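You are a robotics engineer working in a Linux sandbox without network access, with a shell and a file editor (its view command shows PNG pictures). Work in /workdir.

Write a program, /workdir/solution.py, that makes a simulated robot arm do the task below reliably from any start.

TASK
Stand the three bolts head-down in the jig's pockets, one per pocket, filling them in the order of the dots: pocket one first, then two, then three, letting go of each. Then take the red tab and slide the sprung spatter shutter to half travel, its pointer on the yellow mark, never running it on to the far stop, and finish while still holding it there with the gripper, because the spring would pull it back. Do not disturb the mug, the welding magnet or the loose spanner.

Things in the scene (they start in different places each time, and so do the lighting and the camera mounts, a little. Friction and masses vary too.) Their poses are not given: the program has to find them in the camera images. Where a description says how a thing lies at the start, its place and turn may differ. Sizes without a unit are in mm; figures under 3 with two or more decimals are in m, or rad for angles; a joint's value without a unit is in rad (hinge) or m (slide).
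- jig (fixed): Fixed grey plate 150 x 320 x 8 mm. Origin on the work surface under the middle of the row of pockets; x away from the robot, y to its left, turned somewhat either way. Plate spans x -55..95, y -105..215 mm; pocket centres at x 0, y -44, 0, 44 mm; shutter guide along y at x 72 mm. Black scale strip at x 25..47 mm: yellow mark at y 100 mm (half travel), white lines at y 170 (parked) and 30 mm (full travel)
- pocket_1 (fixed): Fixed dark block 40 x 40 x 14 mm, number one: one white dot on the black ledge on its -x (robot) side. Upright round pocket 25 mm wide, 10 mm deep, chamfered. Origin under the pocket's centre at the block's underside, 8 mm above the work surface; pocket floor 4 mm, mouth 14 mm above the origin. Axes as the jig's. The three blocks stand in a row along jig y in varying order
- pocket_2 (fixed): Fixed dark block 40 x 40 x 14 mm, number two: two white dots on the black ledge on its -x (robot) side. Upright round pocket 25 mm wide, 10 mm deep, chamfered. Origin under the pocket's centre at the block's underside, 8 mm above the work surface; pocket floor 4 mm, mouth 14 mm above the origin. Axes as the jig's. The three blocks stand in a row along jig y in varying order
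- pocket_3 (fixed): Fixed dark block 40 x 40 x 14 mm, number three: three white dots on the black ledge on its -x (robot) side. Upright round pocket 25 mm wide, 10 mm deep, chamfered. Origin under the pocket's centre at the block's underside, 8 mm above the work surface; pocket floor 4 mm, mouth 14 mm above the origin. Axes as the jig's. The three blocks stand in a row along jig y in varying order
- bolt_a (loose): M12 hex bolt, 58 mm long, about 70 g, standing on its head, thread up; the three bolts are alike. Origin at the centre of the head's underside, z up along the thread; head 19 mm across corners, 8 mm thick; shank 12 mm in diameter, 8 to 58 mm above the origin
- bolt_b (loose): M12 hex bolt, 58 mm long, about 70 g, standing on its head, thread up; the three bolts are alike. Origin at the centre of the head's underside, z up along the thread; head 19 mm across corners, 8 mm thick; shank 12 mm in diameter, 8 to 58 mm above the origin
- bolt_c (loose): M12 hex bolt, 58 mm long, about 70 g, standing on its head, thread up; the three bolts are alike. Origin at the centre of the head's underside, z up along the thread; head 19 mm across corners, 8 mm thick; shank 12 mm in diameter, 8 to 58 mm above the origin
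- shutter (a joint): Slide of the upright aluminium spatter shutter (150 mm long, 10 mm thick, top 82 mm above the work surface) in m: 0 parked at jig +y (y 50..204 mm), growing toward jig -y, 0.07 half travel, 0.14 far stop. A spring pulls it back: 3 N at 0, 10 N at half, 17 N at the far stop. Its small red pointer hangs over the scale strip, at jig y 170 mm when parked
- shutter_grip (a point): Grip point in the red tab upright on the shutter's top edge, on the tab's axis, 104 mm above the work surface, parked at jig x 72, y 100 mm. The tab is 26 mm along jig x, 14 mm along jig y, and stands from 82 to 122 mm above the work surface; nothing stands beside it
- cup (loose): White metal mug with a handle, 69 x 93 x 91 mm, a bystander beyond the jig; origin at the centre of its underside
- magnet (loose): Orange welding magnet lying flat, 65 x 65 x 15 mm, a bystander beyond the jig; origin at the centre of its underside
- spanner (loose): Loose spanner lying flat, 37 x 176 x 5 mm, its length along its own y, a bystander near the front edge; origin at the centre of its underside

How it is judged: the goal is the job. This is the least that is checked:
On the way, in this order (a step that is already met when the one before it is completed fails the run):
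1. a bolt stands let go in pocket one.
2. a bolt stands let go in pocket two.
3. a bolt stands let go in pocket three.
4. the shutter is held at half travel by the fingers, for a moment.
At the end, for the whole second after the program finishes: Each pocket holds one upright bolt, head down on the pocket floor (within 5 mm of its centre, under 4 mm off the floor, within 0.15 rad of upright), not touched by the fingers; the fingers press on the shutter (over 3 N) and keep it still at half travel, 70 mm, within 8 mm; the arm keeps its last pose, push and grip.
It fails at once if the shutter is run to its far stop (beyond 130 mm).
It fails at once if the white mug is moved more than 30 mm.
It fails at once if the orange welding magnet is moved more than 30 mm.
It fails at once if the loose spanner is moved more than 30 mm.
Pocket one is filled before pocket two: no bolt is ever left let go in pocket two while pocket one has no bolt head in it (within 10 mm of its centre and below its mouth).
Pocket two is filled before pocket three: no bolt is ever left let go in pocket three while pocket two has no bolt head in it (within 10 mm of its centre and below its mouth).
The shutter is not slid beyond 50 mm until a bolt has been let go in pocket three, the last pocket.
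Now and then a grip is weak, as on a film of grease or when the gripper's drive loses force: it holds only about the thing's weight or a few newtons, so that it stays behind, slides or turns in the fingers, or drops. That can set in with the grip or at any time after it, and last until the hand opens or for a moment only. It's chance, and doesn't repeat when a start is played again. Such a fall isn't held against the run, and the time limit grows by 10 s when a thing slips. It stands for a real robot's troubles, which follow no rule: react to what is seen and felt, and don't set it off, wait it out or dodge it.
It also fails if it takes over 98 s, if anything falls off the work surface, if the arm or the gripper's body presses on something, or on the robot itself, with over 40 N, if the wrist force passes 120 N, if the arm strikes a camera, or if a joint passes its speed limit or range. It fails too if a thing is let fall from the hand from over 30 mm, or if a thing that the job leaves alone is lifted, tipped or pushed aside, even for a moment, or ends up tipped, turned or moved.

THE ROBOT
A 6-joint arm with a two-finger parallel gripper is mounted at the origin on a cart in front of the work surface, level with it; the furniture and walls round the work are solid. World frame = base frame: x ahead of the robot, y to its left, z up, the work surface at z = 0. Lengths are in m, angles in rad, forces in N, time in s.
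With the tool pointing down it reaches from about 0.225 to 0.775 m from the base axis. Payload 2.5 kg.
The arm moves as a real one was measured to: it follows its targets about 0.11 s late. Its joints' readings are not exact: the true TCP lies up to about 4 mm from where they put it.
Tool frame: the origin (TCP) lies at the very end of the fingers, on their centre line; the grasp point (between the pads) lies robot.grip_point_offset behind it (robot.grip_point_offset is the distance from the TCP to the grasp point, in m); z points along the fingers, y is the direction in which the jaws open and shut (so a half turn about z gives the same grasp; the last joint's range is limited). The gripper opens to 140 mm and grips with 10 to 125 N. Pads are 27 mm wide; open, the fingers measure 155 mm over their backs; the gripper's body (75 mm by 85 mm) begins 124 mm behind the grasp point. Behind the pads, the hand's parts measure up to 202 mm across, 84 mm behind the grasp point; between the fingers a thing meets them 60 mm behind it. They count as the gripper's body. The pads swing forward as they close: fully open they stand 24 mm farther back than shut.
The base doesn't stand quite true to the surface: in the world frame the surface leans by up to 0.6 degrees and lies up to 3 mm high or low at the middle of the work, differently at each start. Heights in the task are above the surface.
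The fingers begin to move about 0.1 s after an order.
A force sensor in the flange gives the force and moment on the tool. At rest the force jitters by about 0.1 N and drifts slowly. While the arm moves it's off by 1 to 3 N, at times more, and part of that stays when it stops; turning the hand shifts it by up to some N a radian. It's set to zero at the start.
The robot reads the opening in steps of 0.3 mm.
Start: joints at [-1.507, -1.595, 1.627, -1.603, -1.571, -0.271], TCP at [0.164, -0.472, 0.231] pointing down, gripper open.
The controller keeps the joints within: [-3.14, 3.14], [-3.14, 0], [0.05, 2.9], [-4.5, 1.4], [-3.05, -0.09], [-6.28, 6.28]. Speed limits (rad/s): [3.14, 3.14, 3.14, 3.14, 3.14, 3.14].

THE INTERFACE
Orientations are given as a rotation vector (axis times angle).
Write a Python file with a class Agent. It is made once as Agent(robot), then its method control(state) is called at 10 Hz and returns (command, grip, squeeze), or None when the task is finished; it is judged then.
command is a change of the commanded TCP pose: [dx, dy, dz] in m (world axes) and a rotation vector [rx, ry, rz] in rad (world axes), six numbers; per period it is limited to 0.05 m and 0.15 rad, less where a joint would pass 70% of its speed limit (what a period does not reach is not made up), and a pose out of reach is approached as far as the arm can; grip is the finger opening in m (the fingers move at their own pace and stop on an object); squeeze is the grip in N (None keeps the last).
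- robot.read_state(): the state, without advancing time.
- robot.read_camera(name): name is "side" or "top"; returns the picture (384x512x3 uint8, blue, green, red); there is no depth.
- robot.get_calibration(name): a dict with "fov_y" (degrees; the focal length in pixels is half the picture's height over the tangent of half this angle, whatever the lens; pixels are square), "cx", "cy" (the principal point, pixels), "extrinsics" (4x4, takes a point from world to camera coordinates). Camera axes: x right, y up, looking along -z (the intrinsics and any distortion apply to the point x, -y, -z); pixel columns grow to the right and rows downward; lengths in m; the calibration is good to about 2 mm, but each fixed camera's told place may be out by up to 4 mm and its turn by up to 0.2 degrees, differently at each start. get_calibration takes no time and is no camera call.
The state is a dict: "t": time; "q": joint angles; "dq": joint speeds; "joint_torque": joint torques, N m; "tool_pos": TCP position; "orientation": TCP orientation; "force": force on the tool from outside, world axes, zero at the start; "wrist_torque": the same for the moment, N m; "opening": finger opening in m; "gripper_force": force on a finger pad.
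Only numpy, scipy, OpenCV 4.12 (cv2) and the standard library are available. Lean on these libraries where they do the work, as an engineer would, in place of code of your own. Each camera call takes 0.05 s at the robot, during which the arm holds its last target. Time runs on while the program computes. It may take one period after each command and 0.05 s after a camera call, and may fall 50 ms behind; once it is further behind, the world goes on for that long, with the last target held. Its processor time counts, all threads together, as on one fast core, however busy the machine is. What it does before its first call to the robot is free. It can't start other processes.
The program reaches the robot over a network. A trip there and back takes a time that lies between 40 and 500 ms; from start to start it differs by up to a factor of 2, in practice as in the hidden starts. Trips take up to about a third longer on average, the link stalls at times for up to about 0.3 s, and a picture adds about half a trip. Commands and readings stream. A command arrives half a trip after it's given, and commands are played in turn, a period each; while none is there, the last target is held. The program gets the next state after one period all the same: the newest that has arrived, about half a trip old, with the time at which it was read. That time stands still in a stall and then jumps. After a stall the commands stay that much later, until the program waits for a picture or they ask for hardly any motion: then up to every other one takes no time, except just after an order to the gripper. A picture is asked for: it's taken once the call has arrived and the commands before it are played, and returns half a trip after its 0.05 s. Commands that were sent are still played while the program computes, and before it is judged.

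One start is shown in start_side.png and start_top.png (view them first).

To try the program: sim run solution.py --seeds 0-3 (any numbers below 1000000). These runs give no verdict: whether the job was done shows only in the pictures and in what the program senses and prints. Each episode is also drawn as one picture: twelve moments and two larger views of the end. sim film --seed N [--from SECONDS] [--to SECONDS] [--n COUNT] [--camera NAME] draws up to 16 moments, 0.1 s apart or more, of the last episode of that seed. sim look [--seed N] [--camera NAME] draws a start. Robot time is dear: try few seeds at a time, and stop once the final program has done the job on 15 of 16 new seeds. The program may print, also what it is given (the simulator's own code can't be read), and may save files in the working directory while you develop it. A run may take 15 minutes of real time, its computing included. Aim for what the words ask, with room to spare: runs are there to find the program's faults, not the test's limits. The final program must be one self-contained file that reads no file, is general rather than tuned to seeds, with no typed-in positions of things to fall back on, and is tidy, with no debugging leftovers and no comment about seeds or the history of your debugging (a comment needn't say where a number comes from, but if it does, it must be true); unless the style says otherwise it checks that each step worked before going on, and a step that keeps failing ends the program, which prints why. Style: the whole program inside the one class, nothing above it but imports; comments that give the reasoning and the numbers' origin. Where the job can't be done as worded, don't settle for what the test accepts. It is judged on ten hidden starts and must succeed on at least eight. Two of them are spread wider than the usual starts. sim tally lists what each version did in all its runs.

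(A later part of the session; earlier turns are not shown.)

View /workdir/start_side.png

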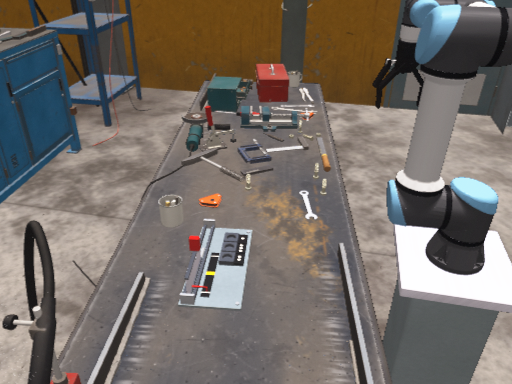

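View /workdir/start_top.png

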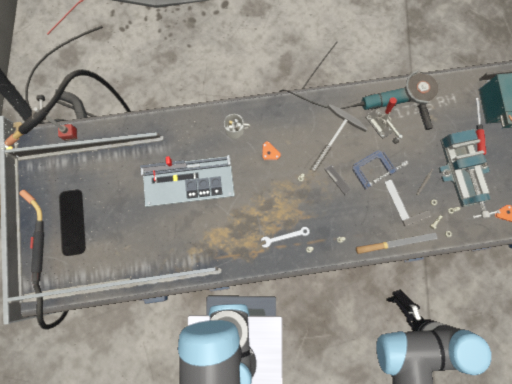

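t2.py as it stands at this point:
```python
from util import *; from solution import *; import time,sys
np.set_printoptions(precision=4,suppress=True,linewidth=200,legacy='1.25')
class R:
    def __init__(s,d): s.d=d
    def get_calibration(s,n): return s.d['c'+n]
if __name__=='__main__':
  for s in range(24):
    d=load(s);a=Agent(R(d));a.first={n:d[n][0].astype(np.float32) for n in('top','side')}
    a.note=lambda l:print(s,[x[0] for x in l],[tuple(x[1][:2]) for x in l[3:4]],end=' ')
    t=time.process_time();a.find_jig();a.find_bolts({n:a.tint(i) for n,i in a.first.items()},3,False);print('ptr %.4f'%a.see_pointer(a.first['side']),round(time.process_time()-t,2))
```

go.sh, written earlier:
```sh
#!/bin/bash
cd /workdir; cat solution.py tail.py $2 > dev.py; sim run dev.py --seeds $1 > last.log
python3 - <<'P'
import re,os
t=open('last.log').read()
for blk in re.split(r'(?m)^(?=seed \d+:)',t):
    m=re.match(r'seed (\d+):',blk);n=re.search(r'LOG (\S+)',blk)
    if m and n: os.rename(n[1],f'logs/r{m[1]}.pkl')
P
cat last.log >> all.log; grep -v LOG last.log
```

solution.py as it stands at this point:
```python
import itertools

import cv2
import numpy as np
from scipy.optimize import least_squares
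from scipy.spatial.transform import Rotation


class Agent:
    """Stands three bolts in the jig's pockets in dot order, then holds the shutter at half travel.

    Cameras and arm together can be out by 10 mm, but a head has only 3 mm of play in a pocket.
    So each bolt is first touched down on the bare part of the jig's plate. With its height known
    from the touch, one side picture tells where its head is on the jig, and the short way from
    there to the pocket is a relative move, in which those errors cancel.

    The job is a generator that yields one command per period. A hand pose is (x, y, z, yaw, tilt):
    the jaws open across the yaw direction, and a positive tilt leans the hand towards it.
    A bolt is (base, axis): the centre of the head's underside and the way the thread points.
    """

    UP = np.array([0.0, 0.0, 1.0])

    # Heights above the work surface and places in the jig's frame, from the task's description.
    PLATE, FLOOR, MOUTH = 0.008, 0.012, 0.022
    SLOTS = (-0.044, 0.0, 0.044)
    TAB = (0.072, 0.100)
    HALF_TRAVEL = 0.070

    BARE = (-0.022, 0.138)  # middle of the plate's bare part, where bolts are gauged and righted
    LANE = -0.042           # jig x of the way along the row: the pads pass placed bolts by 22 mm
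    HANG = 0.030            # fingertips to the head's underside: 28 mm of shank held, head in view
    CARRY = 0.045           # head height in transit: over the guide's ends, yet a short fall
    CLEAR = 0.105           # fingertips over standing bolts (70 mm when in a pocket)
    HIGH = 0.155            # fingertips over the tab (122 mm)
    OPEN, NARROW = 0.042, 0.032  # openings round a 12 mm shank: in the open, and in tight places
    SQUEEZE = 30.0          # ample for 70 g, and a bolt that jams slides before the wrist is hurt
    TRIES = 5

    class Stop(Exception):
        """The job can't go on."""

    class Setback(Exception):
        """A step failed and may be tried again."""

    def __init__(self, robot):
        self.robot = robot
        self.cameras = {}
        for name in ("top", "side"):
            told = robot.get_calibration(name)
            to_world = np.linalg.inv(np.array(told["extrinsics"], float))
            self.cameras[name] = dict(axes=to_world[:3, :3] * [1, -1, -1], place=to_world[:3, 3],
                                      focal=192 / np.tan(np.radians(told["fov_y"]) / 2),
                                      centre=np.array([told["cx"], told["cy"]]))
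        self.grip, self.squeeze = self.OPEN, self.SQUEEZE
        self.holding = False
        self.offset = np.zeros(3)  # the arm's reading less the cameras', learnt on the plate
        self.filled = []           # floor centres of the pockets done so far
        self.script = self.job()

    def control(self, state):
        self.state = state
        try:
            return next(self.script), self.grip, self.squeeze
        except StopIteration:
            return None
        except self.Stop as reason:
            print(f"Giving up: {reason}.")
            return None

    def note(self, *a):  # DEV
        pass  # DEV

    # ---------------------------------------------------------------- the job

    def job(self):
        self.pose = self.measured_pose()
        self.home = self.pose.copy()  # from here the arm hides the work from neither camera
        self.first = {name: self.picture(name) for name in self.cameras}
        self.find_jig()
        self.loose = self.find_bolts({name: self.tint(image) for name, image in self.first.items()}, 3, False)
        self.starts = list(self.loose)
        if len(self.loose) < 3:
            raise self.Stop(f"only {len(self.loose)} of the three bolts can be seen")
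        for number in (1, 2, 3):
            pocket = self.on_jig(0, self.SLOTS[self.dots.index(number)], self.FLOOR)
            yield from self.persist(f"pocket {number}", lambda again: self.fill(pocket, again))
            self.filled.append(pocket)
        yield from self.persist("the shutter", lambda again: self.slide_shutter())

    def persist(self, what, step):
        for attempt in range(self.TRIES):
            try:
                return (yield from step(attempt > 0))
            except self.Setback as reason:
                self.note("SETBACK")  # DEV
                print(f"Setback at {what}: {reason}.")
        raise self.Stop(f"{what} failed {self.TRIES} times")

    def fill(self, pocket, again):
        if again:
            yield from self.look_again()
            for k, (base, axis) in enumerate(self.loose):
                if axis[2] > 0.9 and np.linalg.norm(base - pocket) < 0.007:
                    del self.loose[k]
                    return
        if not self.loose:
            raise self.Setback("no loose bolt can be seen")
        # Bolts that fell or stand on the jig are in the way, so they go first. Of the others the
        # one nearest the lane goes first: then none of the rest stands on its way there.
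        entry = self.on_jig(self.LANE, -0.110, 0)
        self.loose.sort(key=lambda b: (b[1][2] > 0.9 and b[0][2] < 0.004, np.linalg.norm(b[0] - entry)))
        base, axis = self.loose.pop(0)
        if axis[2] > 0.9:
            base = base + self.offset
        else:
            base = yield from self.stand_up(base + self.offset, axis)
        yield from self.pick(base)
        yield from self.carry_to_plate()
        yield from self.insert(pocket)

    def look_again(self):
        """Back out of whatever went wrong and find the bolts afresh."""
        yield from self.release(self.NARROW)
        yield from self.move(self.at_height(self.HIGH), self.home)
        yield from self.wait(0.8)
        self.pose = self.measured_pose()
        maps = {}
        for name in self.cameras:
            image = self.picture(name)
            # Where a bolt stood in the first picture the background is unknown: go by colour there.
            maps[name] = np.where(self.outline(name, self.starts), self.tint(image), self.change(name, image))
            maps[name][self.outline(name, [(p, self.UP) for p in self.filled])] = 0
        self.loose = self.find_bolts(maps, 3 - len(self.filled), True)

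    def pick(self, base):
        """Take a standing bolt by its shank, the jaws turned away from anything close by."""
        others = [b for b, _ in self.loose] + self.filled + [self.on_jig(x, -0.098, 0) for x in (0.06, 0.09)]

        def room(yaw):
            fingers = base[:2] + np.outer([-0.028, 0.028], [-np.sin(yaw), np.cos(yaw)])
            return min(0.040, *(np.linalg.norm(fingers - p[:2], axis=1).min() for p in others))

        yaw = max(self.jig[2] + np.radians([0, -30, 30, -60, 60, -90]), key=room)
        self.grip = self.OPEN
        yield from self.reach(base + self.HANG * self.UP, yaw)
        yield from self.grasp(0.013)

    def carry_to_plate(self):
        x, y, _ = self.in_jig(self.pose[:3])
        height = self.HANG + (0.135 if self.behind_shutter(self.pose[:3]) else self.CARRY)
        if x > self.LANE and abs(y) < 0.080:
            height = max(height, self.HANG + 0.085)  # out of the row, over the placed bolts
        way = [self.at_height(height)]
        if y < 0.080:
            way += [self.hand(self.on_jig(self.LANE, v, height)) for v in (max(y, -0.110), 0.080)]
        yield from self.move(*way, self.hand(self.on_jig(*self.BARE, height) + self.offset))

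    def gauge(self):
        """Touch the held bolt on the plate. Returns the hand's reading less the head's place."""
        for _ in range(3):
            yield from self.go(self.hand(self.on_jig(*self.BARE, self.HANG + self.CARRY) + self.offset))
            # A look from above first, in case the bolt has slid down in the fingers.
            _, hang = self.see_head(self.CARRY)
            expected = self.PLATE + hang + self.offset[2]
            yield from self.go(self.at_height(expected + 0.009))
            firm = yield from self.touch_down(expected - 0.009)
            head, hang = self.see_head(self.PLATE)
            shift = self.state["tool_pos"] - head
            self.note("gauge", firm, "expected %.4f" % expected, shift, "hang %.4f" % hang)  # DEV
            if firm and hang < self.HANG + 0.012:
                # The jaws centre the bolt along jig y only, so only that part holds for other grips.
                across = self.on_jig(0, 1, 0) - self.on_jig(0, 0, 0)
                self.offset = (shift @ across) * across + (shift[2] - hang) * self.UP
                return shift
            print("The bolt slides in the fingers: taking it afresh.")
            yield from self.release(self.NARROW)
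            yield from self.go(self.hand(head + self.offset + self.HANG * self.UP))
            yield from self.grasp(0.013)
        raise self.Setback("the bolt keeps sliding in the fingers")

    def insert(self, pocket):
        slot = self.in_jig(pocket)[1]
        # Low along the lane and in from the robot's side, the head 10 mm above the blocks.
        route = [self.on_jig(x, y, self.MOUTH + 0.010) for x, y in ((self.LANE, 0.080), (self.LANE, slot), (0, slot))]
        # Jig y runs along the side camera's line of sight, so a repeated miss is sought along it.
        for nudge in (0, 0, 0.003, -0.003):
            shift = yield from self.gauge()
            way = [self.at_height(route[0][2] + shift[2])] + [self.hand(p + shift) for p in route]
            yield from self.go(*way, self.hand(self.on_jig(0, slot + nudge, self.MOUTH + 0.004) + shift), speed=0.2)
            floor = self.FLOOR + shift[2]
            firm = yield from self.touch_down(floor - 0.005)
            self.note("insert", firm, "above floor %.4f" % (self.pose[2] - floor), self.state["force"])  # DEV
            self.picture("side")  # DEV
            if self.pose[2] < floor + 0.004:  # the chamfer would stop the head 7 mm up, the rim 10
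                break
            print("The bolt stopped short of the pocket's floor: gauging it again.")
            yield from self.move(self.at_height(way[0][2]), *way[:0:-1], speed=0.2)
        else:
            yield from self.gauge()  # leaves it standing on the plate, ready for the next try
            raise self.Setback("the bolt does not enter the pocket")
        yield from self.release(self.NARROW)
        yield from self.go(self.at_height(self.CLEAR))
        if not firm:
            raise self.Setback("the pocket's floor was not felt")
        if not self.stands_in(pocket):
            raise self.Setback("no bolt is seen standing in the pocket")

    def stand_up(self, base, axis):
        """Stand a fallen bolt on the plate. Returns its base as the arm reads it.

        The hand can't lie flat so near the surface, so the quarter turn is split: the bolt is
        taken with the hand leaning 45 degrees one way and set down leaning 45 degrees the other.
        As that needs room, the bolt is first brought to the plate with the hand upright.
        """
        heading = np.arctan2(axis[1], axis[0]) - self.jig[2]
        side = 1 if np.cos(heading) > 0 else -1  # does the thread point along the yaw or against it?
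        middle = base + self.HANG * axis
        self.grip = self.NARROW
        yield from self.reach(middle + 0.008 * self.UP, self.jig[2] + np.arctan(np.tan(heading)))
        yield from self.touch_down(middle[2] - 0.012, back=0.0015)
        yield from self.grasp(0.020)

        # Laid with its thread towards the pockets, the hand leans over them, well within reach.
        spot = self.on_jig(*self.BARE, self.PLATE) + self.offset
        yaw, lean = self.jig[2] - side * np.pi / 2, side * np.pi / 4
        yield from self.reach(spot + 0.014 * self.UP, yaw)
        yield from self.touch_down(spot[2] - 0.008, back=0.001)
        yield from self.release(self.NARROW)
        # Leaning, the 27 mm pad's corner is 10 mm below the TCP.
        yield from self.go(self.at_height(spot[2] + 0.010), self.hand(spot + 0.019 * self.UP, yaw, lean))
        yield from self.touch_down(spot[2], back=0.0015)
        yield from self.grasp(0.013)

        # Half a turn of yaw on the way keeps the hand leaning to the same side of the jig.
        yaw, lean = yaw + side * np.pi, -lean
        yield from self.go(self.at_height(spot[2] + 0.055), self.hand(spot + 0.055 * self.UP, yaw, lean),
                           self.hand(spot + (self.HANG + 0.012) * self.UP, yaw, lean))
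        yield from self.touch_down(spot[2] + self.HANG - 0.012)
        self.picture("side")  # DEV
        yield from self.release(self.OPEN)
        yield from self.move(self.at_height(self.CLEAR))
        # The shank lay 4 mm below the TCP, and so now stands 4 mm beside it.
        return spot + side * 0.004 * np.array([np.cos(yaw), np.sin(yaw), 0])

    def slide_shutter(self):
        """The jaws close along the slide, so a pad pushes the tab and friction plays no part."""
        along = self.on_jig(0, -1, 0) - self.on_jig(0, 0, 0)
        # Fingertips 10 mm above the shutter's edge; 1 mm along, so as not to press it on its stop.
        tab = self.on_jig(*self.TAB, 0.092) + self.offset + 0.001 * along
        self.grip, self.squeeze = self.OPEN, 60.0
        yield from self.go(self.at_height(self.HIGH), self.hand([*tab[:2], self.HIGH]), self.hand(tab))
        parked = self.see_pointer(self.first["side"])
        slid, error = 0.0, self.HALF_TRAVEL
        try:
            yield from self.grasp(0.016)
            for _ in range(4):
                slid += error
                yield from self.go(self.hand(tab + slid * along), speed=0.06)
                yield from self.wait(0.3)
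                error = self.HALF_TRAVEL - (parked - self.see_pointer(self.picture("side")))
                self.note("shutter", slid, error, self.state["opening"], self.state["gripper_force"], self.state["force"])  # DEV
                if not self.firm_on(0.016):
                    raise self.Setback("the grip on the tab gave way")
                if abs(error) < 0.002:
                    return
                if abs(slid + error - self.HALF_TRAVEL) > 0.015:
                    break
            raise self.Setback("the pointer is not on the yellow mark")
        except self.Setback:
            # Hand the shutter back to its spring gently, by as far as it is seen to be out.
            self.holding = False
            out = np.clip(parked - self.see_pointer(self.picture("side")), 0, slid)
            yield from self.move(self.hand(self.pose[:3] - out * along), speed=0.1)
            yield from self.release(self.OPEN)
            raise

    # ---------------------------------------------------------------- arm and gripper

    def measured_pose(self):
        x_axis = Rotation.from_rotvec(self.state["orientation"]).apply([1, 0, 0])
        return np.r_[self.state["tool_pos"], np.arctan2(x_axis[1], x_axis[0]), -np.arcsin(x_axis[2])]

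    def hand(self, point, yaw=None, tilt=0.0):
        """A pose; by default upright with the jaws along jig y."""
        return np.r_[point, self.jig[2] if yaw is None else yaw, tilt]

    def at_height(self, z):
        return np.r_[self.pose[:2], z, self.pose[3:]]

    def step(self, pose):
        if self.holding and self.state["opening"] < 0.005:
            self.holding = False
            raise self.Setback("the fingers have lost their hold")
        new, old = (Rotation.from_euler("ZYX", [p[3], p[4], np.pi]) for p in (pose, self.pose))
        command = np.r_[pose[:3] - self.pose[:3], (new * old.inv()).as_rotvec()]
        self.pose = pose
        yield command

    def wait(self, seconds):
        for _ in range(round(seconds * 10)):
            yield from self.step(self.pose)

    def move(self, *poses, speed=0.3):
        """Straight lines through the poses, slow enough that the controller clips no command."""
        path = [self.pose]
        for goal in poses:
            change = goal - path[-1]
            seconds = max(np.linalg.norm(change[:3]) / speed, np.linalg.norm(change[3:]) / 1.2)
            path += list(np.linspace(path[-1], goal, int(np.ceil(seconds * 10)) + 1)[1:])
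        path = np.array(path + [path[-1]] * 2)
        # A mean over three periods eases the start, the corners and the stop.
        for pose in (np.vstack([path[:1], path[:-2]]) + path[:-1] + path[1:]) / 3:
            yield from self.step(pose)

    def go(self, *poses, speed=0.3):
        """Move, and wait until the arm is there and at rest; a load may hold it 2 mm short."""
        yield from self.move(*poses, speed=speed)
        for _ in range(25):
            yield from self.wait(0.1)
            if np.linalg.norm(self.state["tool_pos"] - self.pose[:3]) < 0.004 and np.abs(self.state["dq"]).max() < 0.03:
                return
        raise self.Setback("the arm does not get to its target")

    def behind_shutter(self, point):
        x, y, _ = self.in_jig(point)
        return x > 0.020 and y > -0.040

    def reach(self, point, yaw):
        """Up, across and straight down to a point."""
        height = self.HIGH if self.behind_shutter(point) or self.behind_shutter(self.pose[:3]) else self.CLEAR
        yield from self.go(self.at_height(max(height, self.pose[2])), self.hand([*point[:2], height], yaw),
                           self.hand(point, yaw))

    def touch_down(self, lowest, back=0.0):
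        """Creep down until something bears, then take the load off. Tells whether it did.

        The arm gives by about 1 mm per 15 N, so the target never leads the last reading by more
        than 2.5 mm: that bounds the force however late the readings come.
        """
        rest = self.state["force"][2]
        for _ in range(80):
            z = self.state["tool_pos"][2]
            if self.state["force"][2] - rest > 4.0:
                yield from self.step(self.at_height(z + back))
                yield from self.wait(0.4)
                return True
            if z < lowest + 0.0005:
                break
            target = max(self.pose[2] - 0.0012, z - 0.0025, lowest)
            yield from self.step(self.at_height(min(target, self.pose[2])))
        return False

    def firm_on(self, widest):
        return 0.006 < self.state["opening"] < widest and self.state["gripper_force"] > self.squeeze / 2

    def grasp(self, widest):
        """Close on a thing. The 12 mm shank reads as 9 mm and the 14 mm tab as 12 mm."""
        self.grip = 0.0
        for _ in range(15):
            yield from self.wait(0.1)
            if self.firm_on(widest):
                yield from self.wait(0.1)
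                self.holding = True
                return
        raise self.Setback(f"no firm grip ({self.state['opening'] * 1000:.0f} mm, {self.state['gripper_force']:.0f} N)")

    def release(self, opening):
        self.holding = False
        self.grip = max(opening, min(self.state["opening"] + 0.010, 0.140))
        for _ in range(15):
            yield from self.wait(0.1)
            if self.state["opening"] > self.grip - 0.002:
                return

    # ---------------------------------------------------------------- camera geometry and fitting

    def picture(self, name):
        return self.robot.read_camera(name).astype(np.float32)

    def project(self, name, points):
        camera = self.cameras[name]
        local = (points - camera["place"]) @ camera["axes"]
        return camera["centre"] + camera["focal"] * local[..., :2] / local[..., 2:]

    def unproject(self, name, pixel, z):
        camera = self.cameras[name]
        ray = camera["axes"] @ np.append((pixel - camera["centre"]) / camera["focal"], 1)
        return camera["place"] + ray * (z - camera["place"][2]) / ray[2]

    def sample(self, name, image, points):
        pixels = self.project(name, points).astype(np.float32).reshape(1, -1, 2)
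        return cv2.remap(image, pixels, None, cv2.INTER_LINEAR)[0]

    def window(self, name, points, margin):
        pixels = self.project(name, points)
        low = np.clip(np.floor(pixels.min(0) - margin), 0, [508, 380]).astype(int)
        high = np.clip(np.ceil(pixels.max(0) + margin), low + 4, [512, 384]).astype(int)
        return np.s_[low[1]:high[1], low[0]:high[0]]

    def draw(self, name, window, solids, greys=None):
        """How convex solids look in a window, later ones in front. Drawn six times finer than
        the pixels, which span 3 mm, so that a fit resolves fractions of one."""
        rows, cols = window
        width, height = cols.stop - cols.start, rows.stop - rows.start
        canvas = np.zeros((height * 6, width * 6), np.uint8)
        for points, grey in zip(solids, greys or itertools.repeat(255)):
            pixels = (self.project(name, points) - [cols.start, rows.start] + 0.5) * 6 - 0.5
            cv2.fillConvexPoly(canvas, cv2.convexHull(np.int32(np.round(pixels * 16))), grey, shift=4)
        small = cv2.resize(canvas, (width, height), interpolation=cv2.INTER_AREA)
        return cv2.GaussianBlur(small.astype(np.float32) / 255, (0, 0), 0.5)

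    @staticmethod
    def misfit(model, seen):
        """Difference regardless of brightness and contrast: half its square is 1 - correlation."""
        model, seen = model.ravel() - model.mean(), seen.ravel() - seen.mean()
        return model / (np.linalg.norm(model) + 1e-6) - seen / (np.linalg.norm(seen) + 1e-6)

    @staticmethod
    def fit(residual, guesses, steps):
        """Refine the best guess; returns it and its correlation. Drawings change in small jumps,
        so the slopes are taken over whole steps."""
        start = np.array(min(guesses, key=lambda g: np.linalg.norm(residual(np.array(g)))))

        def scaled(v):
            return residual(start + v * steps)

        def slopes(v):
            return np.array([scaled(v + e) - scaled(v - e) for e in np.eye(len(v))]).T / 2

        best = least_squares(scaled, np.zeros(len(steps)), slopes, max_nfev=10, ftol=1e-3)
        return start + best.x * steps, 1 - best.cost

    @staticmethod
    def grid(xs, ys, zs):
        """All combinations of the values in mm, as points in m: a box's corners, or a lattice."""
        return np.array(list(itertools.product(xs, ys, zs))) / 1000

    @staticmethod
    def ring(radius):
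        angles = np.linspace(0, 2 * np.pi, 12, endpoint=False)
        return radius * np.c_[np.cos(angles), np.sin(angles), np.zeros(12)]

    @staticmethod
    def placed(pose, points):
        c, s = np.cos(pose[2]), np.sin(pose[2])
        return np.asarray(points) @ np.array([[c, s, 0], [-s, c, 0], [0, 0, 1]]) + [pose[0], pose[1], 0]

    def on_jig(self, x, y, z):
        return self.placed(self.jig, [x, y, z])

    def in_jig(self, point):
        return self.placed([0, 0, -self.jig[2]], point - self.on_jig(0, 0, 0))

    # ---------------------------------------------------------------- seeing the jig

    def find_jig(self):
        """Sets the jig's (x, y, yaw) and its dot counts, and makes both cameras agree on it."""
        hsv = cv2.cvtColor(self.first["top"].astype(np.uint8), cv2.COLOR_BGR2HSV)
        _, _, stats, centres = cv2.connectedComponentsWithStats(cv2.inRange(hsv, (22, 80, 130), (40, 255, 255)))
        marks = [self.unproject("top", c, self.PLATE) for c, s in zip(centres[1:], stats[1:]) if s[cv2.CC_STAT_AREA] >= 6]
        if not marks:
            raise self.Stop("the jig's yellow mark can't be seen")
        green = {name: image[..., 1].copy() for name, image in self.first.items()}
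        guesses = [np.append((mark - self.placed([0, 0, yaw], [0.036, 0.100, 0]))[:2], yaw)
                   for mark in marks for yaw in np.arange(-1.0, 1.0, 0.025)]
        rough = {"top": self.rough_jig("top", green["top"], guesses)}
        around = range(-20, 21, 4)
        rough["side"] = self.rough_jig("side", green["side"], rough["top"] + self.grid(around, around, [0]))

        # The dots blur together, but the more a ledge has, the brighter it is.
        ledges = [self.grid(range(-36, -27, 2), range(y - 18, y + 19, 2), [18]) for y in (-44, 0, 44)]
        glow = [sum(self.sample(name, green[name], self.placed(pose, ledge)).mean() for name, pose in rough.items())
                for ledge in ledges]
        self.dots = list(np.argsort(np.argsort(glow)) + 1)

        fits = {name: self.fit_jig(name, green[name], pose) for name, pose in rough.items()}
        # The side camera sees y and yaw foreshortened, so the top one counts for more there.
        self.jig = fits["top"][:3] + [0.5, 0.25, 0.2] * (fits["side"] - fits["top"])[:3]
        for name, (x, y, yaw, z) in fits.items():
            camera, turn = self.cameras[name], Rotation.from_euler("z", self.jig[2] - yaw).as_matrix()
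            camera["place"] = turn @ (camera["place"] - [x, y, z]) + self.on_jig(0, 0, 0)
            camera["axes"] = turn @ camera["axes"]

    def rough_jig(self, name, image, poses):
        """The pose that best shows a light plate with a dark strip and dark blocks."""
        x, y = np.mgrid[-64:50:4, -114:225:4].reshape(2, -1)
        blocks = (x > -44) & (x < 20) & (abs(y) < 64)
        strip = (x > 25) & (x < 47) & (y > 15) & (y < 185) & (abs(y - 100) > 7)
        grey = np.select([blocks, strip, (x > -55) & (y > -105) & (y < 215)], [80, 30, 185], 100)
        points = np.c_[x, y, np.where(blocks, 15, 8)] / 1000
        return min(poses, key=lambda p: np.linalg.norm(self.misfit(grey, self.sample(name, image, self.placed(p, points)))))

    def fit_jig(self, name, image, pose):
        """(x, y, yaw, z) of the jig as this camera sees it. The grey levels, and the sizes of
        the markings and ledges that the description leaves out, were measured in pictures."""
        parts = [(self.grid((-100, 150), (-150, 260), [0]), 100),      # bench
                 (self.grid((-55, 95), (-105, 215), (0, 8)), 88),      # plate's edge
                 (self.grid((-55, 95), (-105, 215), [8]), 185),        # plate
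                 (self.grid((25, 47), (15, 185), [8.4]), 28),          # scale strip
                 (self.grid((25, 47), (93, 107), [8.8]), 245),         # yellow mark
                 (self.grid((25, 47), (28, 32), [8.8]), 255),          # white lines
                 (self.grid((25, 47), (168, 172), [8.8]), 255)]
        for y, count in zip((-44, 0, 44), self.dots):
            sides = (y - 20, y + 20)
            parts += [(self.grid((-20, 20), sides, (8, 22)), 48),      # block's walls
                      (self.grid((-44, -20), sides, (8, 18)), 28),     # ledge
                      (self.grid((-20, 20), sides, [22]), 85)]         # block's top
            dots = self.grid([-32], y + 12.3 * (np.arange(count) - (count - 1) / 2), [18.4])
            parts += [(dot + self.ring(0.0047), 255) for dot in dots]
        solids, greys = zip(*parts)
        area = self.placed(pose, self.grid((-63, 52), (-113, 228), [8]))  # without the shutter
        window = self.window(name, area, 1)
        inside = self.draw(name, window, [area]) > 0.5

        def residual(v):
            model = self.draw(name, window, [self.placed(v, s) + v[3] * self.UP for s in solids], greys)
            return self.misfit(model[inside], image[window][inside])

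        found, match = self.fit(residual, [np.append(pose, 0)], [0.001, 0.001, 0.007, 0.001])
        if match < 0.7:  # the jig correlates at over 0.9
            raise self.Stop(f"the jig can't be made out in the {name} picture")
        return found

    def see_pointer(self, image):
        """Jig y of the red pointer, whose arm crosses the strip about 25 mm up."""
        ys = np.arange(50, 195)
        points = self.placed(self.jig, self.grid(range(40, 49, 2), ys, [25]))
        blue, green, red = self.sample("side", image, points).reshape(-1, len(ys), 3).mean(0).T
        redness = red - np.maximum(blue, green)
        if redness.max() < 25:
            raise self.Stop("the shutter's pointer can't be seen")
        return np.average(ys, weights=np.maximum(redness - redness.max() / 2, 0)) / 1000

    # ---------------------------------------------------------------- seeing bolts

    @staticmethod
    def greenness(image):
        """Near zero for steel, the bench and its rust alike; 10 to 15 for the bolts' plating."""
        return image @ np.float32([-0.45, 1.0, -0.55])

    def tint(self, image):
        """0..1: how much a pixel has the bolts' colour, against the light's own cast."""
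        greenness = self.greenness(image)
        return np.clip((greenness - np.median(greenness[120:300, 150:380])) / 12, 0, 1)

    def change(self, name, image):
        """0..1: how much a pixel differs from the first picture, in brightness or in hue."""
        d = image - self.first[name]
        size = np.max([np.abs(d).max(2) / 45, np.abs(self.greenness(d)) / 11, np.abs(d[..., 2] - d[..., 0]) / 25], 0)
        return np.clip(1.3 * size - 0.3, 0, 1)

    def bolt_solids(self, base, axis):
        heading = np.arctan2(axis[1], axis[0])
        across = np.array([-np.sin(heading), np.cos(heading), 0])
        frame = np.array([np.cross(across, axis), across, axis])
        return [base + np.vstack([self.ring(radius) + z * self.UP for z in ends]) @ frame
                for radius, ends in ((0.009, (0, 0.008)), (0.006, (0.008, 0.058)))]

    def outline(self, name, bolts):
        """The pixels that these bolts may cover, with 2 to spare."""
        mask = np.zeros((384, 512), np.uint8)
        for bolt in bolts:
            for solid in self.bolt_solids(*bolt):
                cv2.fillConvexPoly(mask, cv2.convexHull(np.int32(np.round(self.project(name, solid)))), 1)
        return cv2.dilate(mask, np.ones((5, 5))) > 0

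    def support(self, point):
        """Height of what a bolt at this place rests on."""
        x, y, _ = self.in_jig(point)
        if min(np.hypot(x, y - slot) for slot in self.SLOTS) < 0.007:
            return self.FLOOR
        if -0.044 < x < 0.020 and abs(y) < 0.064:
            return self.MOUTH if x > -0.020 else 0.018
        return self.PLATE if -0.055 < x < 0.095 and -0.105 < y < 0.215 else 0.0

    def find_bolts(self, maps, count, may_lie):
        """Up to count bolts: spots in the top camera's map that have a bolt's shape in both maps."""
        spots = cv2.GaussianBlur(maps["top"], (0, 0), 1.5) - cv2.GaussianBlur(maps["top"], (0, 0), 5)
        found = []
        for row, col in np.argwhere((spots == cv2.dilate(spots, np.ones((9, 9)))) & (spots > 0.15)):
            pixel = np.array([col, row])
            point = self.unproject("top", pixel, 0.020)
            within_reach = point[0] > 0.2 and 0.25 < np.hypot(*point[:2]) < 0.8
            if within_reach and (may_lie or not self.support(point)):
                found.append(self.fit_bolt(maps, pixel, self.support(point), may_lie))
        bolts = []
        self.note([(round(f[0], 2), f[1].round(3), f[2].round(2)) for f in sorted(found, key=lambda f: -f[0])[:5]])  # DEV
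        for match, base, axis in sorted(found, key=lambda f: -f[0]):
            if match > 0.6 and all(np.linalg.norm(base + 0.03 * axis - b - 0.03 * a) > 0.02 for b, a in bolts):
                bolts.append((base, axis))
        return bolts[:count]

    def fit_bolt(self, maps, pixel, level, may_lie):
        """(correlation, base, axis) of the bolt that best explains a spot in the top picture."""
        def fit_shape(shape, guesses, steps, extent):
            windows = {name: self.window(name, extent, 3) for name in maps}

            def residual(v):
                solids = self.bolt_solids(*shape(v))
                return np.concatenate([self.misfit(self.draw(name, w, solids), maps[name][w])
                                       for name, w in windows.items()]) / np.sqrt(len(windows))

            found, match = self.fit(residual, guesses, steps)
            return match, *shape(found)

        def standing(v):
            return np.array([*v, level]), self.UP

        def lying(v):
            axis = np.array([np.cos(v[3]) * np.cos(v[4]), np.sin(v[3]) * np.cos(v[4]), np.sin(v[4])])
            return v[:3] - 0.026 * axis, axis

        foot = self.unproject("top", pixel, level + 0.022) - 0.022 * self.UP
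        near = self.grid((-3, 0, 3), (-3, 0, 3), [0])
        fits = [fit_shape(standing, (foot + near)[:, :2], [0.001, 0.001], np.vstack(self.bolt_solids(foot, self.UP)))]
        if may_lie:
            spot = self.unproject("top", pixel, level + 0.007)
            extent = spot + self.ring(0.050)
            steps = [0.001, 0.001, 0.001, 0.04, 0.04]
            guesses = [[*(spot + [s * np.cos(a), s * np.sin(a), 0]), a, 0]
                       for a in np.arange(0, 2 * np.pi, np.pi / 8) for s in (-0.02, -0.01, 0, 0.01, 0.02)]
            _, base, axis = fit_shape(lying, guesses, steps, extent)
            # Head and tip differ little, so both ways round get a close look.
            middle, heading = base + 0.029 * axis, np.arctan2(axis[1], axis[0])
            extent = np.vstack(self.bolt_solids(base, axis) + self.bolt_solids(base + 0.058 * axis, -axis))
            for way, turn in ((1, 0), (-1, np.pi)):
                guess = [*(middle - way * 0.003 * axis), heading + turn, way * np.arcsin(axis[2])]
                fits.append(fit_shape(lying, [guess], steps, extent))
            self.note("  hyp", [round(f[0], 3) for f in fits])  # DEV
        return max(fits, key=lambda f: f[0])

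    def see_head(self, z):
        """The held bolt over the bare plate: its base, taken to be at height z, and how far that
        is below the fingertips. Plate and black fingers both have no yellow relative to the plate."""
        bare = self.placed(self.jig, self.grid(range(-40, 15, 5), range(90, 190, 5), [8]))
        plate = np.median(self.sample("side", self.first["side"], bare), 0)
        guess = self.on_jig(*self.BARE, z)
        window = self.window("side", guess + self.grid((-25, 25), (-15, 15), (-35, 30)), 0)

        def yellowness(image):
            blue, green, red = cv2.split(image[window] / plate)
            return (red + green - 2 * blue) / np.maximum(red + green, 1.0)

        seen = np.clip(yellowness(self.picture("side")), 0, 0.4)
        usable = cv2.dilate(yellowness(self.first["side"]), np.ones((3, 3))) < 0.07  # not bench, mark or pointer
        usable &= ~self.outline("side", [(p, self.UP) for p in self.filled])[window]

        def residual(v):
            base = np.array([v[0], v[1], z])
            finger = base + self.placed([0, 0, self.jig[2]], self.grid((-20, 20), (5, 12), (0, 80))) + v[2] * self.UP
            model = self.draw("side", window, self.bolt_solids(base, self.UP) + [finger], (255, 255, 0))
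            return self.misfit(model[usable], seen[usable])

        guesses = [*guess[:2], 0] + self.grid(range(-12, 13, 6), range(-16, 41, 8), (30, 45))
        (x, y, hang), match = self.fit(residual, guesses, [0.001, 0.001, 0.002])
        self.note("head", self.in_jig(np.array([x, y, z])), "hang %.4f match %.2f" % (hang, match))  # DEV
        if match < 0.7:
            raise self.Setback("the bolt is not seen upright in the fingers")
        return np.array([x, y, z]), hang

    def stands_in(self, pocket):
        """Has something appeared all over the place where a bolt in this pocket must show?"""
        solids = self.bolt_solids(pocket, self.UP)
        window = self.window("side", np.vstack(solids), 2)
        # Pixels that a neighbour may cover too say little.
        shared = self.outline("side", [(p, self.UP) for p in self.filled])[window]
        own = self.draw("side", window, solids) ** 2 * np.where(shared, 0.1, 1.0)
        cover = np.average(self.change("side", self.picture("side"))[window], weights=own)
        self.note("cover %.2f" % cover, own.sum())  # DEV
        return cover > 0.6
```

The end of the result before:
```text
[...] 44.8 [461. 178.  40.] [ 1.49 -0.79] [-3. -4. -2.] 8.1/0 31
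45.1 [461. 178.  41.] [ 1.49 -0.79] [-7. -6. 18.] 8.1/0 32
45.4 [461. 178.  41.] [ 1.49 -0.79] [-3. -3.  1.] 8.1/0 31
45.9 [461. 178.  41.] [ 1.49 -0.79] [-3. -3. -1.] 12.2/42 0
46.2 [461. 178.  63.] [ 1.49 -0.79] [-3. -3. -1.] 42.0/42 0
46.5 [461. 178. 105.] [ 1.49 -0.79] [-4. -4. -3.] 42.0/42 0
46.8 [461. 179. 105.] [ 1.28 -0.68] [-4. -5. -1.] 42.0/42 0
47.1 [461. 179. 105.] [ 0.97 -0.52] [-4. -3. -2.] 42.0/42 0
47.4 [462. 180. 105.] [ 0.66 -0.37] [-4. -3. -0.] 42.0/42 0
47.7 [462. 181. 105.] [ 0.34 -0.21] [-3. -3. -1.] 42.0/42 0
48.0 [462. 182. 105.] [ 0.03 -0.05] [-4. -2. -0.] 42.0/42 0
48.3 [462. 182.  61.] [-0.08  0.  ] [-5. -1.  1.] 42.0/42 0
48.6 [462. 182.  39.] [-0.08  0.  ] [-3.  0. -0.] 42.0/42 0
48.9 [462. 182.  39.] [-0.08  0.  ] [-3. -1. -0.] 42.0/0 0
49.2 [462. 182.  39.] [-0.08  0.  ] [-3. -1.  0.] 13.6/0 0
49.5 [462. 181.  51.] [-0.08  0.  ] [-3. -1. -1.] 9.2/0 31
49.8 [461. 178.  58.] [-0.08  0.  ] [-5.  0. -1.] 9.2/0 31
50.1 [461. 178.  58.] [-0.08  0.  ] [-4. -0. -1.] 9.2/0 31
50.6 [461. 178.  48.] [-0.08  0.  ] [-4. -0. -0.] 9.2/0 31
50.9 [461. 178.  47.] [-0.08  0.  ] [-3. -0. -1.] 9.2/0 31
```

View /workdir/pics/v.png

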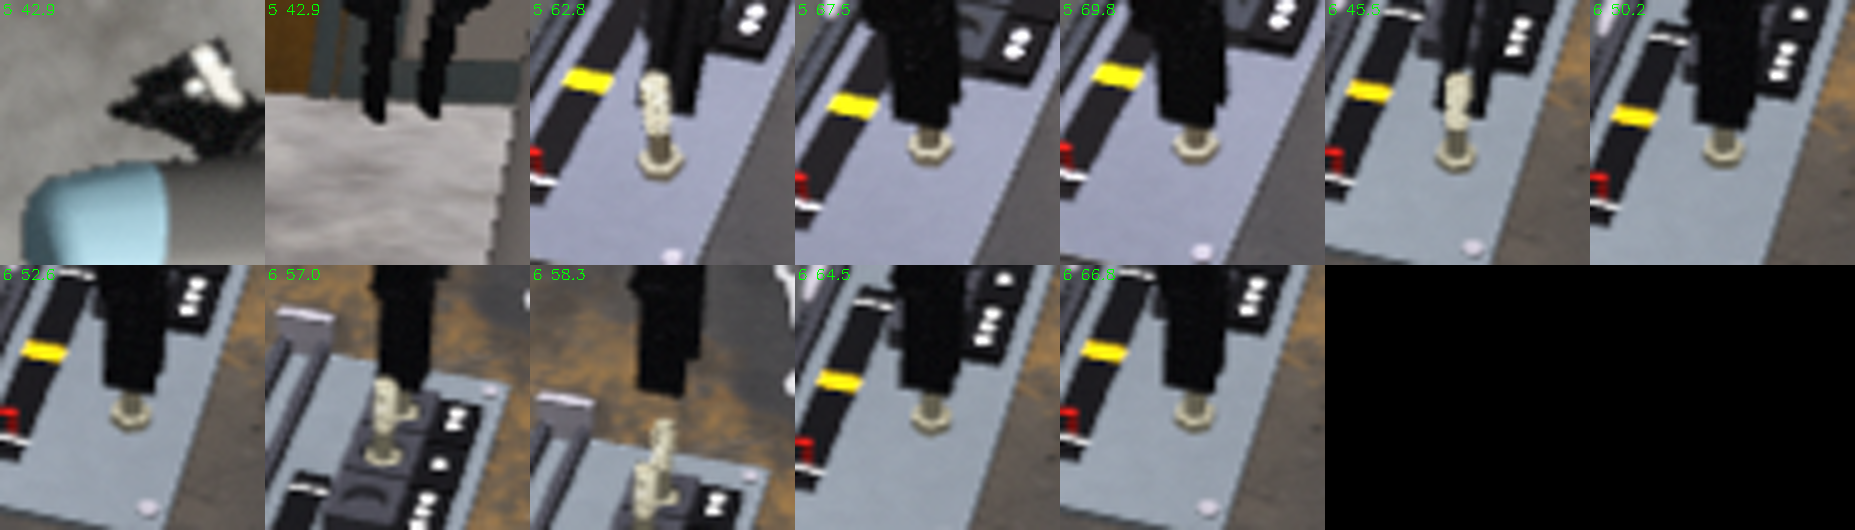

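```bash
cd /workdir; python3 - <<'E'
s=open('solution.py').read()
def rep(a,b):
    global s
    assert s.count(a)==1,a
    s=s.replace(a,b)
rep('''        self.home = self.pose.copy()  # from here the arm hides the work from neither camera
''','''        self.home = self.pose, self.state["opening"]  # there the arm hides the work from neither camera
''')
rep('''        yield from self.release(self.NARROW)
        yield from self.move(self.at_height(self.HIGH), self.home)
        yield from self.wait(0.8)
        self.pose = self.measured_pose()
''','''        if self.holding:
            yield from self.touch_down(self.offset[2] + 0.020)
        yield from self.release(self.NARROW)
        yield from self.move(self.at_height(max(self.HIGH, self.pose[2])))
        home, self.grip = self.home
        yield from self.move(home, speed=0.4)
        yield from self.wait(0.4)
        for _ in range(25):
            if np.abs(self.state["dq"]).max() < 0.01:
                self.pose = self.measured_pose()  # in case the controller cut a command short
                break
            yield from self.wait(0.1)
''')
rep('''for p in self.filled])] = 0
''','''for p in self.filled])] = np.nan
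''')
rep('''            if axis[2] > 0.9 and np.linalg.norm(base - pocket) < 0.007:''' [0:0]+'if axis[2] > 0.9 and np.linalg.norm(base - pocket) < 0.007:','if axis[2] == 1 and np.linalg.norm(base - pocket) < 0.007:')
rep('(b[1][2] > 0.9 and b[0][2] < 0.004, ','(b[1][2] == 1 and b[0][2] == 0, ')
rep('''        if axis[2] > 0.9:
            base = base + self.offset
        else:
            base = yield from self.stand_up(base + self.offset, axis)
''','''        if axis[2] == 1:
            base = base + self.offset
        else:
            yield from self.lay_on_plate(base, axis)
            base = yield from self.stand_up()
''')
rep('''            if firm and hang < self.HANG + 0.012:
                # The jaws centre the bolt along jig y only, so only that part holds for other grips.
                across = self.on_jig(0, 1, 0) - self.on_jig(0, 0, 0)
                self.offset = (shift @ across) * across + (shift[2] - hang) * self.UP
                return shift
            print("The bolt slides in the fingers: taking it afresh.")
''','''            # A head well beside the pads' middle means that the bolt has turned between them.
            beside, across, _ = self.placed([0, 0, -self.jig[2]], shift)
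            if firm and self.firm_on(0.013) and hang < self.HANG + 0.013 and abs(beside) < 0.006:
                # The jaws centre the bolt along jig y only, so only that part holds for other grips.
                self.offset = self.placed([0, 0, self.jig[2]], [0, across, shift[2] - hang])
                return shift
            print("The bolt sits badly in the fingers: taking it afresh.")
''')
rep('"the bolt keeps sliding in the fingers"','"the bolt keeps shifting in the fingers"')
a=s.index('    def stand_up(');b=s.index('        # Leaning, the 27 mm')
s=s[:a]+'''    def lay_on_plate(self, base, axis):
        """Bring a fallen bolt to the bare plate, its thread towards the pockets."""
        heading = np.arctan2(axis[1], axis[0])

        def ground(along):
            """The highest thing under the fingertips when they straddle the shank there."""
            tips = self.grid((-15, 0, 15), (-26, -15, 15, 26), [0])
            return max(map(self.support, self.placed([*(base + along * axis)[:2], heading], tips)))

        along = min((self.HANG, 0.040, 0.022, 0.050), key=ground)
        point = base + along * axis
        lowest = point[2] - 0.012 + self.offset[2]
        point[2] = max(point[2], ground(along) + 0.008)
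        self.grip = self.NARROW
        turn = np.arctan(np.tan(heading - self.jig[2]))  # the lesser of the two turns that fit
        yield from self.reach(point + self.offset, self.jig[2] + turn)
        yield from self.touch_down(lowest, back=0.0015)
        yield from self.grasp(0.020)  # the pads may reach the head

        # A bolt that lay aslant still does so in the fingers, and needs more room below.
        spot = self.on_jig(self.BARE[0], self.BARE[1] + self.HANG - along, self.PLATE) + self.offset
        yaw = self.jig[2] - np.sign(np.cos(heading - self.jig[2])) * np.pi / 2
        yield from self.reach(spot + (0.008 + 0.040 * abs(axis[2])) * self.UP, yaw)
        yield from self.touch_down(spot[2] - 0.008, back=0.001)
        yield from self.release(self.NARROW)

    def stand_up(self):
        """Stand up the bolt that lies between the open jaws. Returns its base as the arm reads it.

        The hand can't lie flat so near the surface, so the quarter turn is split: the bolt is
        taken with the hand leaning 45 degrees over its thread, and set down leaning 45 degrees
        the other way.
        """
        spot = self.on_jig(*self.BARE, self.PLATE) + self.offset
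        yaw = self.pose[3]
        side = np.sign(self.jig[2] - yaw)  # 1 if the thread points along the yaw, -1 if against it
        lean = side * np.pi / 4
'''+s[b:]
rep('self.at_height(spot[2] + 0.010), self.hand(spot + 0.019 * self.UP, yaw, lean))','self.at_height(spot[2] + 0.010), self.hand(spot + 0.017 * self.UP, yaw, lean))')
rep('''        # Half a turn of yaw on the way keeps the hand leaning to the same side of the jig.
''','''        # Half a turn of yaw on the way keeps the hand leaning over the pockets, well within reach.
''')
rep('''        yield from self.move(self.at_height(self.CLEAR))
        # The shank''','''        # The shank''')
rep('''        return self.PLATE if -0.055 < x < 0.095 and -0.105 < y < 0.215 else 0.0
''','''        if -0.055 < x < 0.095 and -0.105 < y < 0.215:
            return self.PLATE if x < 0.055 else 0.035  # the guide's end stops, as they look in pictures
        return 0.0
''')
rep('Height of what a bolt at this place rests on.','Height of the jig at a place, zero beside it.')
rep('''        spots = cv2.GaussianBlur(maps["top"], (0, 0), 1.5) - cv2.GaussianBlur(maps["top"], (0, 0), 5)
''','''        top = np.nan_to_num(maps["top"])
        spots = cv2.GaussianBlur(top, (0, 0), 1.5) - cv2.GaussianBlur(top, (0, 0), 5)
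''')
rep('''"""Up to count bolts: spots in the top camera's map that have a bolt's shape in both maps."""''','''"""Up to count bolts: spots in the top camera's map that have a bolt's shape in both maps.
        Pixels that are NaN count as hidden."""''')
rep('''        bolts = []
''','''        # Bolts correlate at 0.7 to 0.95, clutter at under 0.6. Later maps show only what has
        # changed, so no clutter, but a fallen bolt may be partly hidden.
        bolts, least = [], 0.45 if may_lie else 0.6
''')
rep('match > 0.6 and','match > least and')
rep('''            windows = {name: self.window(name, extent, 3) for name in maps}
''','''            windows = {name: self.window(name, extent, 3) for name in maps}
            shown = {name: ~np.isnan(maps[name][w]) for name, w in windows.items()}
''')
rep('''np.concatenate([self.misfit(self.draw(name, w, solids), maps[name][w])
                                       for name, w in windows.items()]) / np.sqrt(len(windows))''','''np.concatenate([self.misfit(self.draw(name, w, solids)[shown[name]], maps[name][w][shown[name]])
                                       for name, w in windows.items() if shown[name].any()]) / np.sqrt(2)''')
rep('''        return max(fits, key=lambda f: f[0])''','''        # A lying bolt that the fit has raised steeply is just the standing one over again.
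        return max(fits[:1] + [f for f in fits[1:] if abs(f[2][2]) < 0.8], key=lambda f: f[0])''')
rep('range(40, 49, 2), ys, [25]','range(39, 48, 2), ys, [26]');rep('about 25 mm up','about 26 mm up')
rep('''    A bolt is (base, axis): the centre of the head's underside and the way the thread points.''','''    A bolt is (base, axis): the centre of the head's underside and the way the thread points,
    which is exactly UP for one that stands.''')
open('solution.py','w').write(s)
E
python3 t2.py | awk '{print $1,$2,$3,$4,$5,$(NF-1)}' | head -30
cat > dropC.py <<'E'

_Dev = Agent
class Agent(_Dev):
    # drops bolt three just above its pocket, then lets the tab go slack during the first slide
    left = None; slack = 0
    def control(s, state):
        out = super().control(state)
        if out is None: return out
        j = s.in_jig(s.pose[:3])
        if s.left is None and s.holding and len(s.filled) == 2 and j[0] > -0.006 and abs(j[1]) < .06 and s.pose[2] < 0.056 + s.offset[2]:
            s.left = 12; print('TEST DROP', state['t'])
        if s.left:
            s.left -= 1
            if s.left < 4: out = (out[0], 0.03 if s.left else 0, out[2])
            if s.left == 0: s.holding = False; s.script.gi_frame and setattr(s, 'boom', True)
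        if s.slack == 0 and len(s.filled) == 3 and s.holding and j[1] < 0.06: s.slack = 1; print('TEST SLACK')
        if s.slack == 1:
            if s.grip > 0: s.slack = 2
            else: out = (out[0], 0.05, out[2])
        return out
    boom = False
    def step(s, pose):
        if s.boom: s.boom = False; raise s.Setback('test')
        yield from super().step(pose)
E
cat > dropD.py <<'E'

_Dev = Agent
class Agent(_Dev):
    CARRY = 0.029
    left = None
    def control(s, state):
        out = super().control(state)
        if out is None: return out
        if s.left is None and s.holding and len(s.filled) == 2 and s.in_jig(s.pose[:3])[1] > -0.03:
            s.left = 3; print('TEST DROP', state['t'])
        if s.left:
            s.left -= 1; out = (out[0], 0.03, out[2])
        return out
E
./go.sh 7 dropC.py | cut -c1-330; ./go.sh 8,9 dropD.py | cut -c1-330
```

```text
0 [0.94, 0.93, 0.9, 0.43] 0.1690
1 [0.92, 0.92, 0.84, 0.48] 0.1699
2 [0.93, 0.92, 0.89, 0.41] 0.1688
3 [0.93, 0.93, 0.87, 0.53, 0.1699
4 [0.92, 0.87, 0.73, 0.46] 0.1699
5 [0.93, 0.91, 0.89, 0.46] 0.1693
6 [0.95, 0.94, 0.93, 0.45, 0.1695
7 [0.94, 0.93, 0.93, 0.44, 0.1692
8 [0.9, 0.88, 0.87, 0.57, 0.1693
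9 [0.95, 0.93, 0.9, 0.44, 0.1701
10 [0.93, 0.92, 0.92, 0.46] 0.1700
11 [0.95, 0.95, 0.92, 0.42, 0.1691
12 [0.92, 0.91, 0.88, 0.44] 0.1700
13 [0.95, 0.94, 0.93, 0.43, 0.1700
14 [0.94, 0.94, 0.92, 0.38, 0.1692
15 [0.92, 0.87, 0.79, 0.42] 0.1696
16 [0.95, 0.94, 0.93, 0.44] 0.1699
17 [0.9, 0.89, 0.87, 0.44] 0.1692
18 [0.94, 0.93, 0.9, 0.42] 0.1695
19 [0.95, 0.94, 0.9, 0.44, 0.1692
20 [0.93, 0.92, 0.92, 0.43, 0.1704
21 [0.92, 0.87, 0.87, 0.44, 0.1704
22 [0.93, 0.92, 0.92, 0.45, 0.1695
23 [0.95, 0.94, 0.94, 0.45, 0.1696
seed 7: ran (58.23 s, 0.18 s of it while the program computed)
  peaks (forces smoothed over 0.04 s; joint_speed as a share of its limit): {'wrist_N': 26.43, 'joint_speed': 0.34}
  printed:
    0.0 [(0.94, array([ 0.468, -0.244,  0.   ]), array([0., 0., 1.])), (0.93, array([ 0.515, -0.297,  0.   ]), array([0., 0., 1.])), (0.93, array([ 0.629, -0.193,  0.   ]), array([0., 0., 1.])), (0.42, array([ 0.398, -0.526,  0.   ]), array([0., 0., 1.])), (0.38, array([0.747, 0.061, 0.   ]), array([0., 0., 1.]))]
    5.5 head [-0.0246  0.1404  0.045 ] hang 0.0337 match 0.97
    8.2 head [-0.023   0.1361  0.008 ] hang 0.0252 match 0.99
    8.2 gauge False expected 0.0417 [0.0013 0.0017 0.0251] hang 0.0252
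    The bolt sits badly in the fingers: taking it afresh.
    10.2 head [-0.0224  0.1366  0.045 ] hang 0.0313 match 0.98
    13.1 head [-0.0219  0.1366  0.008 ] hang 0.0305 match 0.98
    13.1 gauge True expected 0.0393 [0.0003 0.0014 0.03  ] hang 0.0305
    17.6 insert True above floor -0.0013 [-1.29    0.7379  0.4806]
    18.8 cover 0.91 79.39620109721088
    23.9 head [-0.0249  0.1423  0.045 ] hang 0.0349 match 0.97
    26.3 head [-0.0226  0.138   0.008 ] hang 0.0343 match 0.97
    26.3 gauge True expected 0.0424 [0.0011 0.0013 0.0335] hang 0.0343
    30.4 insert True above floor -0.0012 [-1.6407  1.344   2.2262]
    31.7 cover 0.85 52.56356895431602
    36.7 head [-0.0249  0.1412  0.045 ] hang 0.0324 match 0.98
    39.2 head [-0.024   0.1369  0.008 ] hang 0.0298 match 0.98
    39.2 gauge True expected 0.0396 [0.0023 0.0022 0.0303] hang 0.0298
    TEST DROP 40.5083
    41.7 SETBACK
    Setback at pocket 3: test.
    44.9   hyp [0.915, 0.816, 0.743]
    44.9 [(0.91, array([0.468, 0.073, 0.012]), array([0., 0., 1.]))]
    TEST SLACK
    51.1 shutter 0.07 0.02110422707053719 0.050172 4.161578267812729 [ 2.4584  9.0475 -8.4914]
    52.4 SETBACK
    Setback at the shutter: the grip on the tab gave way.
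    55.9 shutter 0.07 0.00300233321309272 0.011865 60.92146396636963 [ 5.0221 10.4083 -4.0129]
    56.8 shutter 0.07300233321309273 5.9250814729197576e-05 0.011865 60.89155912399292 [ 4.7389 10.9353 -5.2316]
seed 7 drawn, picture: /workdir/pics/film_33_7.png
1 run
seed 8: ran (70.97 s, 0.21 s of it while the program computed)
  peaks (forces smoothed over 0.04 s; joint_speed as a share of its limit): {'wrist_N': 36.18, 'joint_speed': 0.57}
  printed:
    0.0 [(0.9, array([ 0.456, -0.343,  0.   ]), array([0., 0., 1.])), (0.88, array([ 0.538, -0.274,  0.   ]), array([0., 0., 1.])), (0.87, array([ 0.485, -0.207,  0.   ]), array([0., 0., 1.])), (0.57, array([0.218, 0.574, 0.   ]), array([0., 0., 1.])), (0.45, array([0.207, 0.684, 0.   ]), array([0., 0., 1.]))]
    5.6 head [-0.0218  0.1368  0.029 ] hang 0.0349 match 0.97
    8.4 head [-0.0211  0.1364  0.008 ] hang 0.0342 match 0.98
    8.4 gauge True expected 0.0429 [-0.001   0.0015  0.0302] hang 0.0342
    12.4 insert True above floor -0.0001 [5.4461 0.6418 0.8052]
    13.7 cover 0.92 89.09888976816617
    19.2 head [-0.0223  0.1389  0.029 ] hang 0.0309 match 0.96
    21.4 head [-0.0221  0.1382  0.008 ] hang 0.0308 match 0.97
    21.4 gauge True expected 0.0349 [0.     0.0014 0.0268] hang 0.0308
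    25.8 insert True above floor -0.0000 [5.0192 0.4362 0.2909]
    27.0 cover 0.98 29.99805101515209
    TEST DROP 31.4917
    32.1 SETBACK
    Setback at pocket 3: the fingers have lost their hold.
    35.4   hyp [0.637, 0.965, 0.88]
    35.4 [(0.96, array([0.334, 0.066, 0.013]), array([ 0.12,  0.99, -0.07]))]
    58.1 head [-0.0226  0.1377  0.029 ] hang 0.0301 match 0.96
    60.4 head [-0.0221  0.1377  0.008 ] hang 0.0297 match 0.97
    60.4 gauge True expected 0.0341 [-0.      0.0017  0.026 ] hang 0.0297
    64.4 insert True above floor -0.0002 [5.4643 0.6458 1.4922]
    65.6 cover 0.87 46.89147898897468
    69.5 shutter 0.07 0.0017107300564812716 0.011865 61.413050293922424 [ 3.5555 11.5545  4.2261]
seed 9: ran (73.82 s, 0.26 s of it while the program computed)
  peaks (forces smoothed over 0.04 s; joint_speed as a share of its limit): {'wrist_N': 48.16, 'joint_speed': 0.55}
  printed:
    0.0 [(0.95, array([ 0.454, -0.389,  0.   ]), array([0., 0., 1.])), (0.93, array([ 0.656, -0.214,  0.   ]), array([0., 0., 1.])), (0.9, array([ 0.54 , -0.151,  0.   ]), array([0., 0., 1.])), (0.44, array([ 0.401, -0.526,  0.   ]), array([0., 0., 1.])), (0.32, array([0.776, 0.111, 0.   ]), array([0., 0., 1.]))]
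    5.6 head [-0.0221  0.1392  0.029 ] hang 0.0345 match 0.97
    8.5 head [-0.0216  0.1393  0.008 ] hang 0.0340 match 0.98
    8.5 gauge True expected 0.0425 [ 0.     -0.0013  0.0298] hang 0.0340
    12.5 insert True above floor -0.0000 [-1.0008  2.2334  0.0517]
    13.8 cover 0.92 93.99757759092944
    19.2 head [-0.0215  0.1396  0.029 ] hang 0.0316 match 0.97
    21.6 head [-0.0216  0.1381  0.008 ] hang 0.0315 match 0.97
    21.6 gauge True expected 0.0354 [-0.0001 -0.0014  0.0269] hang 0.0315
    25.8 insert True above floor 0.0000 [-1.2204  2.157   0.7003]
    27.1 cover 0.97 34.039042123051026
    TEST DROP 31.8333
    32.4 SETBACK
    Setback at pocket 3: the fingers have lost their hold.
    35.8   hyp [0.459, 0.902, 0.955]
    35.8   hyp [0.373, 0.901, 0.954]
    35.8 [(0.96, array([0.404, 0.048, 0.012]), array([-0.75,  0.65, -0.08])), (0.95, array([0.404, 0.047, 0.012]), array([-0.75,  0.65, -0.07]))]
    59.8 head [-0.0183  0.138   0.029 ] hang 0.0300 match 0.98
    62.3 head [-0.0179  0.138   0.008 ] hang 0.0297 match 0.97
    62.3 gauge True expected 0.0334 [-0.0037 -0.002   0.0255] hang 0.0297
    66.8 insert True above floor 0.0001 [-0.3572  1.4428  0.5393]
    68.1 cover 0.95 31.567072843656298
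    72.3 shutter 0.07 0.0016851133246351263 0.011865 62.00859725475311 [-4.5238 12.2333  5.3292]
seed 8 drawn, picture: /workdir/pics/film_35_8.png
seed 9 drawn, picture: /workdir/pics/film_35_9.png
2 run
```

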